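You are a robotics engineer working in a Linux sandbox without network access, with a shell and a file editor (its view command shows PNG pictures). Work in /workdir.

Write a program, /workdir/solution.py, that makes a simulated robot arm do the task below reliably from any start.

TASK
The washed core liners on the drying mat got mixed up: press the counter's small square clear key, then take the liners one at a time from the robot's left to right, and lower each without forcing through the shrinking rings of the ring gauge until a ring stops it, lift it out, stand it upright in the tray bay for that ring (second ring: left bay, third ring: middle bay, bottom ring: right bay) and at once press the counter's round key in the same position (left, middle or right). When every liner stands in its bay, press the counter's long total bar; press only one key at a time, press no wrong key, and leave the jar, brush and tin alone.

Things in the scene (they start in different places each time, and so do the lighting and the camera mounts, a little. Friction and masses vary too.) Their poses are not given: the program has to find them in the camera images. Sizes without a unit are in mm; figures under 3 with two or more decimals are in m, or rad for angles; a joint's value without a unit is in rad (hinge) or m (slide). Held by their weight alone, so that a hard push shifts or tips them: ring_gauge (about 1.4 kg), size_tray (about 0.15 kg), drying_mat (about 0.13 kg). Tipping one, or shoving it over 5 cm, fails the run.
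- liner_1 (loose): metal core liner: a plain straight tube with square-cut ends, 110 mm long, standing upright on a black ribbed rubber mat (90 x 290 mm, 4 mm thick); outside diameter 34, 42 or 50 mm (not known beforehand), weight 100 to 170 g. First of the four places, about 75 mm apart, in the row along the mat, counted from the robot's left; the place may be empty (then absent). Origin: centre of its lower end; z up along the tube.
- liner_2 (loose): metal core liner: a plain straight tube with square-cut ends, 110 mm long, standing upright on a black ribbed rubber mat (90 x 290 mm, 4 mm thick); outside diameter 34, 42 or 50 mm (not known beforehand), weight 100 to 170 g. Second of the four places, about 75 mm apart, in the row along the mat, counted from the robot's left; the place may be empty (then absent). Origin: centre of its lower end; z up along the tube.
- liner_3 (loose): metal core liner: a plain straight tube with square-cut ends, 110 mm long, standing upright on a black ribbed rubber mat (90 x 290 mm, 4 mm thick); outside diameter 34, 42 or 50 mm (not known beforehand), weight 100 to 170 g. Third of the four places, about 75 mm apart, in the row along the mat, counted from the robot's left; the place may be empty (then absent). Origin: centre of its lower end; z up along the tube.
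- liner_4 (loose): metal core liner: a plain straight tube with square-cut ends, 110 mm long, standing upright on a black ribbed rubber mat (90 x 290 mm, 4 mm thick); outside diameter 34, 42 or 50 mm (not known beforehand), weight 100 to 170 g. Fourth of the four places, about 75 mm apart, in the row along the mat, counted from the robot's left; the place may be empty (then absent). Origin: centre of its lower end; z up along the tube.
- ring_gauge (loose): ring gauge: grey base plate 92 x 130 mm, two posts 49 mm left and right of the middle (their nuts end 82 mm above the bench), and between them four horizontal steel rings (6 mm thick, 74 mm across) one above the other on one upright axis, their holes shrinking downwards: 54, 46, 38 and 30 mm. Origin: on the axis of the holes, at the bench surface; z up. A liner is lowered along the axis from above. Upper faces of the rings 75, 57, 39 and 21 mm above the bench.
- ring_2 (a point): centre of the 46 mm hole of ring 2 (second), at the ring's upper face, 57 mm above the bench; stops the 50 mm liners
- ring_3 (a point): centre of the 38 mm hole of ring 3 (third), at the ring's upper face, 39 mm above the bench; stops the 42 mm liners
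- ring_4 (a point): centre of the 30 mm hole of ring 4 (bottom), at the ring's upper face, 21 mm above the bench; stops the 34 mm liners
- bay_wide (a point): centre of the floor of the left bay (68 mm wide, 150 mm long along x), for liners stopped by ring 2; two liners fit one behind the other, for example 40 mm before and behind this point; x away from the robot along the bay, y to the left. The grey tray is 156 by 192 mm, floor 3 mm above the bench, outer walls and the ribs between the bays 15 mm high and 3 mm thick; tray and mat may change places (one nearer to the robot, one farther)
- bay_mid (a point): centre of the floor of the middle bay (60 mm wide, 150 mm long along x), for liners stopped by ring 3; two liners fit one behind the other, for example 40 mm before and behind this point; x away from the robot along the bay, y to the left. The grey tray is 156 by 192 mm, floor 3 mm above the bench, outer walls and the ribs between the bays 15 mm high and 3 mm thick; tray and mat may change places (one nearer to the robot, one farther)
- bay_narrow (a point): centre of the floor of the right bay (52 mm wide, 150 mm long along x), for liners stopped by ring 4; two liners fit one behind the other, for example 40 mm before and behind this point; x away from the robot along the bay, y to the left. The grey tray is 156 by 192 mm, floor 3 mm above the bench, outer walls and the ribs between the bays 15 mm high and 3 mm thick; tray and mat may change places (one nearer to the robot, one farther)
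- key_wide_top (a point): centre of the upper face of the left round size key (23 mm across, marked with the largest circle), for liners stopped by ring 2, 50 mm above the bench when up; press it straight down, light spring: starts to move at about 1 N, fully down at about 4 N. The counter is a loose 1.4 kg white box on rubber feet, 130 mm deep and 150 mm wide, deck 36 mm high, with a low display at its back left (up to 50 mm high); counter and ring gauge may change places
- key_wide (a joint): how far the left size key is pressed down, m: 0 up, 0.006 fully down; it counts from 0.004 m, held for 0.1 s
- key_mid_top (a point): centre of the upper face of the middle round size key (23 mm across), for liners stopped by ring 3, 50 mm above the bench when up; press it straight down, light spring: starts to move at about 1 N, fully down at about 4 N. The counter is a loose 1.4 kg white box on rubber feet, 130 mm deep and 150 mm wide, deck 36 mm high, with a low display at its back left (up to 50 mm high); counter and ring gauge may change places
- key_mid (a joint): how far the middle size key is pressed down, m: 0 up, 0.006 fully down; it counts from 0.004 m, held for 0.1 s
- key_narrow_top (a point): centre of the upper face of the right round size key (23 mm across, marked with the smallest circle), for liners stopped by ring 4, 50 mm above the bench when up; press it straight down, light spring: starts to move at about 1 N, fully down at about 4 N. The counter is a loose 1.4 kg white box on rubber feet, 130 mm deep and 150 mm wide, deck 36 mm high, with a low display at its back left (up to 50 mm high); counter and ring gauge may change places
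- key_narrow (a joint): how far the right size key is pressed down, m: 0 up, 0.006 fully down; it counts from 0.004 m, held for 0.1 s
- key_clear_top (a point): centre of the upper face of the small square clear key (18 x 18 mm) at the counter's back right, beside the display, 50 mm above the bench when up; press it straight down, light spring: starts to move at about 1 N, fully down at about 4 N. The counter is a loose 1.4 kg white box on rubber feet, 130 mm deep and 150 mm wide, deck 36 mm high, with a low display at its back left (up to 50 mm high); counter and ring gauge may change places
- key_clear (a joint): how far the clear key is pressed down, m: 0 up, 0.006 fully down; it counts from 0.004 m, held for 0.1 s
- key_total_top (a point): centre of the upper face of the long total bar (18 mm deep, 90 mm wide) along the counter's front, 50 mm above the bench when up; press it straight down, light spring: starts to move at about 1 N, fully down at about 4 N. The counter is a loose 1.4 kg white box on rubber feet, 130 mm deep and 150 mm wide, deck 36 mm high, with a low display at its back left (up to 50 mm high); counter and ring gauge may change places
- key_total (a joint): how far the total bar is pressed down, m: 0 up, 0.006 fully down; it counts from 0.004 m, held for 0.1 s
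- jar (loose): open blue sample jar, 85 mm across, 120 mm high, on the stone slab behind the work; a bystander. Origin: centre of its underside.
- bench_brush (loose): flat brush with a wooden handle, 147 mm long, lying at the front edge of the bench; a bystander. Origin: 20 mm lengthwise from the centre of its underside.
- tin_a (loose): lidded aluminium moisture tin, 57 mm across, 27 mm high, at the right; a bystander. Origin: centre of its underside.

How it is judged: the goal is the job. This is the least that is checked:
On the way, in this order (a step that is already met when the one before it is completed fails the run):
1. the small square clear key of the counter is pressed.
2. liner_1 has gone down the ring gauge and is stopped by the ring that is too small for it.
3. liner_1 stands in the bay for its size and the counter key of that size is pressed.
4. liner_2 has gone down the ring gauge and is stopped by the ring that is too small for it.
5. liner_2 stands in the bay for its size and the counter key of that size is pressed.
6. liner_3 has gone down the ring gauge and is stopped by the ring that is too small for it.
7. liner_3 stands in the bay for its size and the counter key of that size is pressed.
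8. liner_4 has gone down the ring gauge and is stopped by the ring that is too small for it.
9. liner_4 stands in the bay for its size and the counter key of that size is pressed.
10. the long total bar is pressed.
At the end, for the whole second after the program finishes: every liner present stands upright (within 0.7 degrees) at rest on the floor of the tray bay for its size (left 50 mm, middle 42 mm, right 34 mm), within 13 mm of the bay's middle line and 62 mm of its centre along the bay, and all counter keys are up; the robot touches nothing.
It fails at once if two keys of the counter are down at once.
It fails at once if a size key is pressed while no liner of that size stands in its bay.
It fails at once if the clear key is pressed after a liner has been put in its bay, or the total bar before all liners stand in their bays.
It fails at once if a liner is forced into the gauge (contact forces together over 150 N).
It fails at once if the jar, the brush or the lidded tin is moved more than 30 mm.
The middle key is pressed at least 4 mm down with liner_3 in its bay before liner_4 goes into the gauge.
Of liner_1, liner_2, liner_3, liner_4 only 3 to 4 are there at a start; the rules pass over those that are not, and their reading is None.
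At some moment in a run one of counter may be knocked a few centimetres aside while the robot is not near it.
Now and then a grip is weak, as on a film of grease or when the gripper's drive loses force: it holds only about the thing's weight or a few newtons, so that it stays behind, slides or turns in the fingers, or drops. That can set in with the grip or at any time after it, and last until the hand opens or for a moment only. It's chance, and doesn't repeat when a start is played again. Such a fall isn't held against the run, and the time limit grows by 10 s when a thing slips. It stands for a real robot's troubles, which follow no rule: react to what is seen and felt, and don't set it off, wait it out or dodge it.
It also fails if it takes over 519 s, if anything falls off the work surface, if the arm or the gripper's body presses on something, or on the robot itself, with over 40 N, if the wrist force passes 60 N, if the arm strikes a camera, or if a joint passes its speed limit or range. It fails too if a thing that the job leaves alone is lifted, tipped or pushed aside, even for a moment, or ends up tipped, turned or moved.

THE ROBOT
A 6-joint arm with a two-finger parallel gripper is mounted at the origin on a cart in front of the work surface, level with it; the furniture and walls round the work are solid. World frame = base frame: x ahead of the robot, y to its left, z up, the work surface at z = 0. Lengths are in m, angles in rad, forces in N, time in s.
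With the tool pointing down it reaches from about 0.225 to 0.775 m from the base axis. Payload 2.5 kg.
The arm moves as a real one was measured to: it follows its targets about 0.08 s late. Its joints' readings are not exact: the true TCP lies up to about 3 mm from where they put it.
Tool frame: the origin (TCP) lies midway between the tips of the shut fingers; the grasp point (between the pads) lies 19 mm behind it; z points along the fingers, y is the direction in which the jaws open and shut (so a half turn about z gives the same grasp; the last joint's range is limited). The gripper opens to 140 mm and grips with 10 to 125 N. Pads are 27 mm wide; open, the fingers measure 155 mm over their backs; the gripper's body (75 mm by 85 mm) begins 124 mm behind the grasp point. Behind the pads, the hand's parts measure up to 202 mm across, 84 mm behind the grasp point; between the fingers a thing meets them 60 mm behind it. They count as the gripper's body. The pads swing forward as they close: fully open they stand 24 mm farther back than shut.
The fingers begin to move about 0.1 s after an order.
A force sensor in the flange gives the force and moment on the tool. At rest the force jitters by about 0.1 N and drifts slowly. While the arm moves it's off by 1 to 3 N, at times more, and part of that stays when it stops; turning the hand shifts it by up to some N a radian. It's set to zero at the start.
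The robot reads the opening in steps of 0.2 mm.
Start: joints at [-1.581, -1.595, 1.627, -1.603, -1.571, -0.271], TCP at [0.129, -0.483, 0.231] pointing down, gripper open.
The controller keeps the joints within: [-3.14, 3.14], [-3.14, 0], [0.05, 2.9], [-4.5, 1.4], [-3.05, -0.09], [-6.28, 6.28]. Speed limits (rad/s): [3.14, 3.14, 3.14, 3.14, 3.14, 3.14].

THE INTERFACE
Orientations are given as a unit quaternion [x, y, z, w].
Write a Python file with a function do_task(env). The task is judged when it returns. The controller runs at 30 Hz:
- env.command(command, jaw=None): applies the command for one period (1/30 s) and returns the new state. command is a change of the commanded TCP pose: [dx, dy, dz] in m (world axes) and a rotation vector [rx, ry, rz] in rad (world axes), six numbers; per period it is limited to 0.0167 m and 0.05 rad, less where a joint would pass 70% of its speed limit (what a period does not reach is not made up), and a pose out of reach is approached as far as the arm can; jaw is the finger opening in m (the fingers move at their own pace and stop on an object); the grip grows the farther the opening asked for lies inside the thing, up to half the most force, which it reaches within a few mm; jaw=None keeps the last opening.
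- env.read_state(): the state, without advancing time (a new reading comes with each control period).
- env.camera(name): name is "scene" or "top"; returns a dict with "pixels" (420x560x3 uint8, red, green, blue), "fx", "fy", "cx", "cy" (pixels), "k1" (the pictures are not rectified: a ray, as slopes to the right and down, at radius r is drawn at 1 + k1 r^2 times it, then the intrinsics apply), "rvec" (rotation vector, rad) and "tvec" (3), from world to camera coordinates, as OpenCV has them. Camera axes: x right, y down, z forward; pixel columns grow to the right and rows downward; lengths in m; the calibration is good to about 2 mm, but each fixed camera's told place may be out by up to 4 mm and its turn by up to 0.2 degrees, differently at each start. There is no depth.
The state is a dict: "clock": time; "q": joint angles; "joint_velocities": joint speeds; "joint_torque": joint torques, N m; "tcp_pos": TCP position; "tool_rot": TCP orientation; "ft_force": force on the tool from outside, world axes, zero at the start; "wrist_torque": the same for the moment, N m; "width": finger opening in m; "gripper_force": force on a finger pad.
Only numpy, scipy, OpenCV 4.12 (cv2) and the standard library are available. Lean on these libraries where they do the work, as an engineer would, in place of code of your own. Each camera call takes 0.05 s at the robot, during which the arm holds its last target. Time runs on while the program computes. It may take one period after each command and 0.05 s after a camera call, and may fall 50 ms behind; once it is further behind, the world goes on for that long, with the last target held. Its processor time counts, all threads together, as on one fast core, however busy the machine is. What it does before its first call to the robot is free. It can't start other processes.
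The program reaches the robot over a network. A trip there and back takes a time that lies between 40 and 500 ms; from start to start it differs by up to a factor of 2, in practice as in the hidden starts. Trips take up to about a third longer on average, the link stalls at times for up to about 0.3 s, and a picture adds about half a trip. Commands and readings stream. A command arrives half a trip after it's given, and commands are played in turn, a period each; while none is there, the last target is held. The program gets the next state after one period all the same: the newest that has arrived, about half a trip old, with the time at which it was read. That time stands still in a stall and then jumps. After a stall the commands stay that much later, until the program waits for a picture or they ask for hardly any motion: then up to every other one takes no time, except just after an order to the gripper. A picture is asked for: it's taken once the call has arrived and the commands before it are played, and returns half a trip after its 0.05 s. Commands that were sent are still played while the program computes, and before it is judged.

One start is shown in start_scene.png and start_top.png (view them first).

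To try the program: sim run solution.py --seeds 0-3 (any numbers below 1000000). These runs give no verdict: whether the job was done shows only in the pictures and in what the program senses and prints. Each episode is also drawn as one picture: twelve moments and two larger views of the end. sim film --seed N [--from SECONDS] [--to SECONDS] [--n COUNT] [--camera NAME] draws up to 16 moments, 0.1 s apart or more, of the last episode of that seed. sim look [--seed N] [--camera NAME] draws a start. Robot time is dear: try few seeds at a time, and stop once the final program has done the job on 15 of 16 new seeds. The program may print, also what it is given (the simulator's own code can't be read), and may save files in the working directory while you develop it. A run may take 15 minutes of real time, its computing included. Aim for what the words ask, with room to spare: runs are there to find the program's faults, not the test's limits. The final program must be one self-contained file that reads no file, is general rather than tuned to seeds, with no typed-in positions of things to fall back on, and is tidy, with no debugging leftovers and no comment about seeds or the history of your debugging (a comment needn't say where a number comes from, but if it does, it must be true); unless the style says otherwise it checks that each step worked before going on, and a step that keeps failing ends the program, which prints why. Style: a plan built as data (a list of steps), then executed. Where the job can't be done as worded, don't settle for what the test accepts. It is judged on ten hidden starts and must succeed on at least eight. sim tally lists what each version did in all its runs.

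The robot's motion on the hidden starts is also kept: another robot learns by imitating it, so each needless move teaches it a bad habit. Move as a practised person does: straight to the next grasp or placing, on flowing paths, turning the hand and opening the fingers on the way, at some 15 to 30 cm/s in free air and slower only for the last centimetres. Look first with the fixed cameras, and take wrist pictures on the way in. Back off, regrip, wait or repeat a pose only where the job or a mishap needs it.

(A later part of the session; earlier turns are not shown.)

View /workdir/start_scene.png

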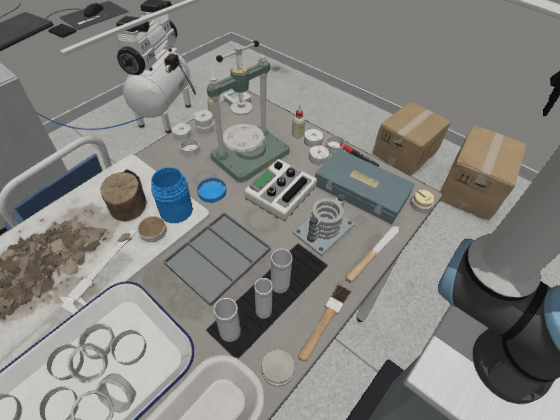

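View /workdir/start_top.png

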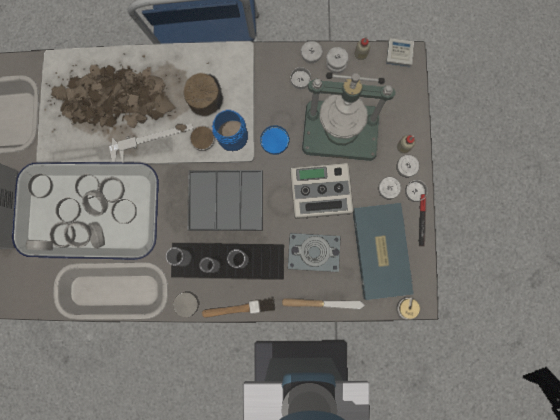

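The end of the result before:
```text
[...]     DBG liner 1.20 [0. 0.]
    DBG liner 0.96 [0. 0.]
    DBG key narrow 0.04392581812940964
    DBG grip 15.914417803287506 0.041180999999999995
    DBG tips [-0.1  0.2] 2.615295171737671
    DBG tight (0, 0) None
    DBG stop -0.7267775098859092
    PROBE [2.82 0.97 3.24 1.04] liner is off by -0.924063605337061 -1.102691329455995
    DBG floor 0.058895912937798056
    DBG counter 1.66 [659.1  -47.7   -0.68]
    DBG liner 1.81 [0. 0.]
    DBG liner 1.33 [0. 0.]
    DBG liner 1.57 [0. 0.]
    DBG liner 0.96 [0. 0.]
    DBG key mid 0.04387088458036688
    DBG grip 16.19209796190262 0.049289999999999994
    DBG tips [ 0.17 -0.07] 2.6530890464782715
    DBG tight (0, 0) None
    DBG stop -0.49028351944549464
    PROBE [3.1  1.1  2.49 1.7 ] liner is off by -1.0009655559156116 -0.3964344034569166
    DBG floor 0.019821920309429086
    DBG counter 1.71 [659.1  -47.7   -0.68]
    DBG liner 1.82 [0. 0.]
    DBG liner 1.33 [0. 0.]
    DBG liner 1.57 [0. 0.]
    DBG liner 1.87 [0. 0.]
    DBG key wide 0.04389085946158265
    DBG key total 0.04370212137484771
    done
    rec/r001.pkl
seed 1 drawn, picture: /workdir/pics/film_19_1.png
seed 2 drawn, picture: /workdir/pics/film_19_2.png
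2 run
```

View /workdir/pics/film_19_1.png

```bash
cd /workdir; (cat lib.py src/z_dev.py; echo "PROBE=False") > dev.py; sim run dev.py --seeds 4-7 | grep -v -e 'DBG liner' -e 'DBG key' -e 'DBG counter' -e 'tight (0, 0) None'
```

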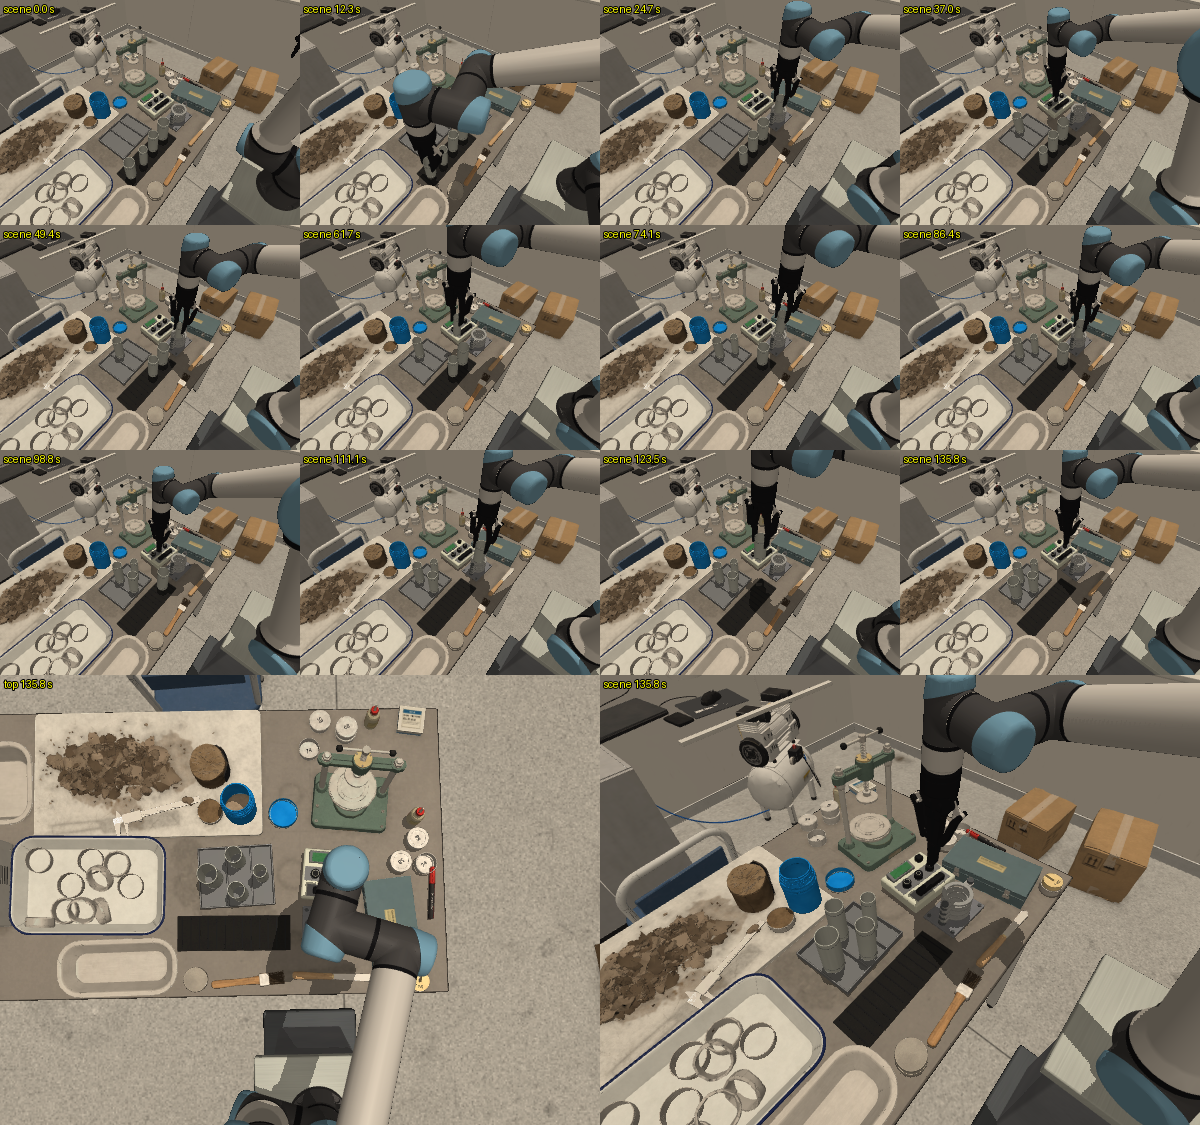

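```text
seed 4: ran (58.78 s, 0.55 s of it while the program computed)
  peaks (forces smoothed over 0.04 s; joint_speed as a share of its limit): {'wrist_N': 37.27, 'joint_speed': 0.28}
  printed:
    DBG calib [-0.91  1.04] -1.359411965586227 1.9282786846160889
    DBG grip 16.97021484375 0.041180999999999995
    DBG tips [ 0.73 -2.27] 2.126446008682251
    DBG stop -0.9704745345589516
    DBG floor -0.11466082598188265
    DBG grip 16.852208375930786 0.033231
    DBG tips [-0.02  0.1 ] 2.0378048419952393
    DBG stop 2.363612458065684
    DBG floor 0.22283024629657366
    DBG grip 17.803576290607452 0.041180999999999995
    DBG tips [-0.08 -0.37] 2.072075128555298
    DBG stop -0.6911764044048169
    DBG floor 0.12730487456660833
    done
    rec/r005.pkl
seed 5: stopped at 30.78 s: the force at the wrist passed 60 N (30.78 s, 0.32 s of it while the program computed)
  peaks (forces smoothed over 0.04 s; joint_speed as a share of its limit): {'wrist_N': 60.73, 'joint_speed': 0.29}
  printed:
    DBG calib [ 3.26 -0.6 ] -0.6966760279461248 2.3043947219848633
    DBG grip 13.389147520065308 0.041339999999999995
    DBG tips [-0.39  1.07] 2.439563512802124
    DBG stop 0.2150141858957011
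    DBG floor 0.21279399565346524
    DBG grip 16.855821311473846 0.033231
    DBG tips [-0.16  0.46] 2.5221898555755615
    rec/r003.pkl
seed 6: ran (17.44 s, 0.53 s of it while the program computed)
  peaks (forces smoothed over 0.04 s; joint_speed as a share of its limit): {'wrist_N': 47.97, 'joint_speed': 0.28}
  printed:
    DBG calib [ 5.08 -1.2 ] -1.3277632185127175 2.1046416759490967
    DBG grip 22.10690459702164 0.041498999999999994
    DBG tips [-0.71 -2.2 ] 2.2260208129882812
    DBG stop 15.80949159888001
    MISHAP measure no ring stopped the liner 15.7667
    rec/r002.pkl
seed 7: ran (49.25 s, 0.43 s of it while the program computed)
  peaks (forces smoothed over 0.04 s; joint_speed as a share of its limit): {'wrist_N': 21.8, 'joint_speed': 0.26}
  printed:
    DBG calib [1.36 0.52] -0.7480383208385288 2.046006202697754
    DBG grip 13.215541988611221 0.041339999999999995
    DBG tips [-0.    0.66] 2.2678067684173584
    DBG stop 0.13930630274576472
    DBG floor 0.27326809339606184
    DBG grip 16.41287326812744 0.033231
    DBG tips [-0.02 -0.5 ] 2.3038980960845947
    DBG stop 0.37986910987435063
    DBG floor 0.04838765949277679
    DBG grip 15.697200894355774 0.041180999999999995
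    MISHAP measure the liner has left the fingers 47.35
    rec/r004.pkl
seed 4 drawn, picture: /workdir/pics/film_23_4.png
seed 5 drawn, picture: /workdir/pics/film_23_5.png
seed 6 drawn, picture: /workdir/pics/film_23_6.png
seed 7 drawn, picture: /workdir/pics/film_23_7.png
4 run
```

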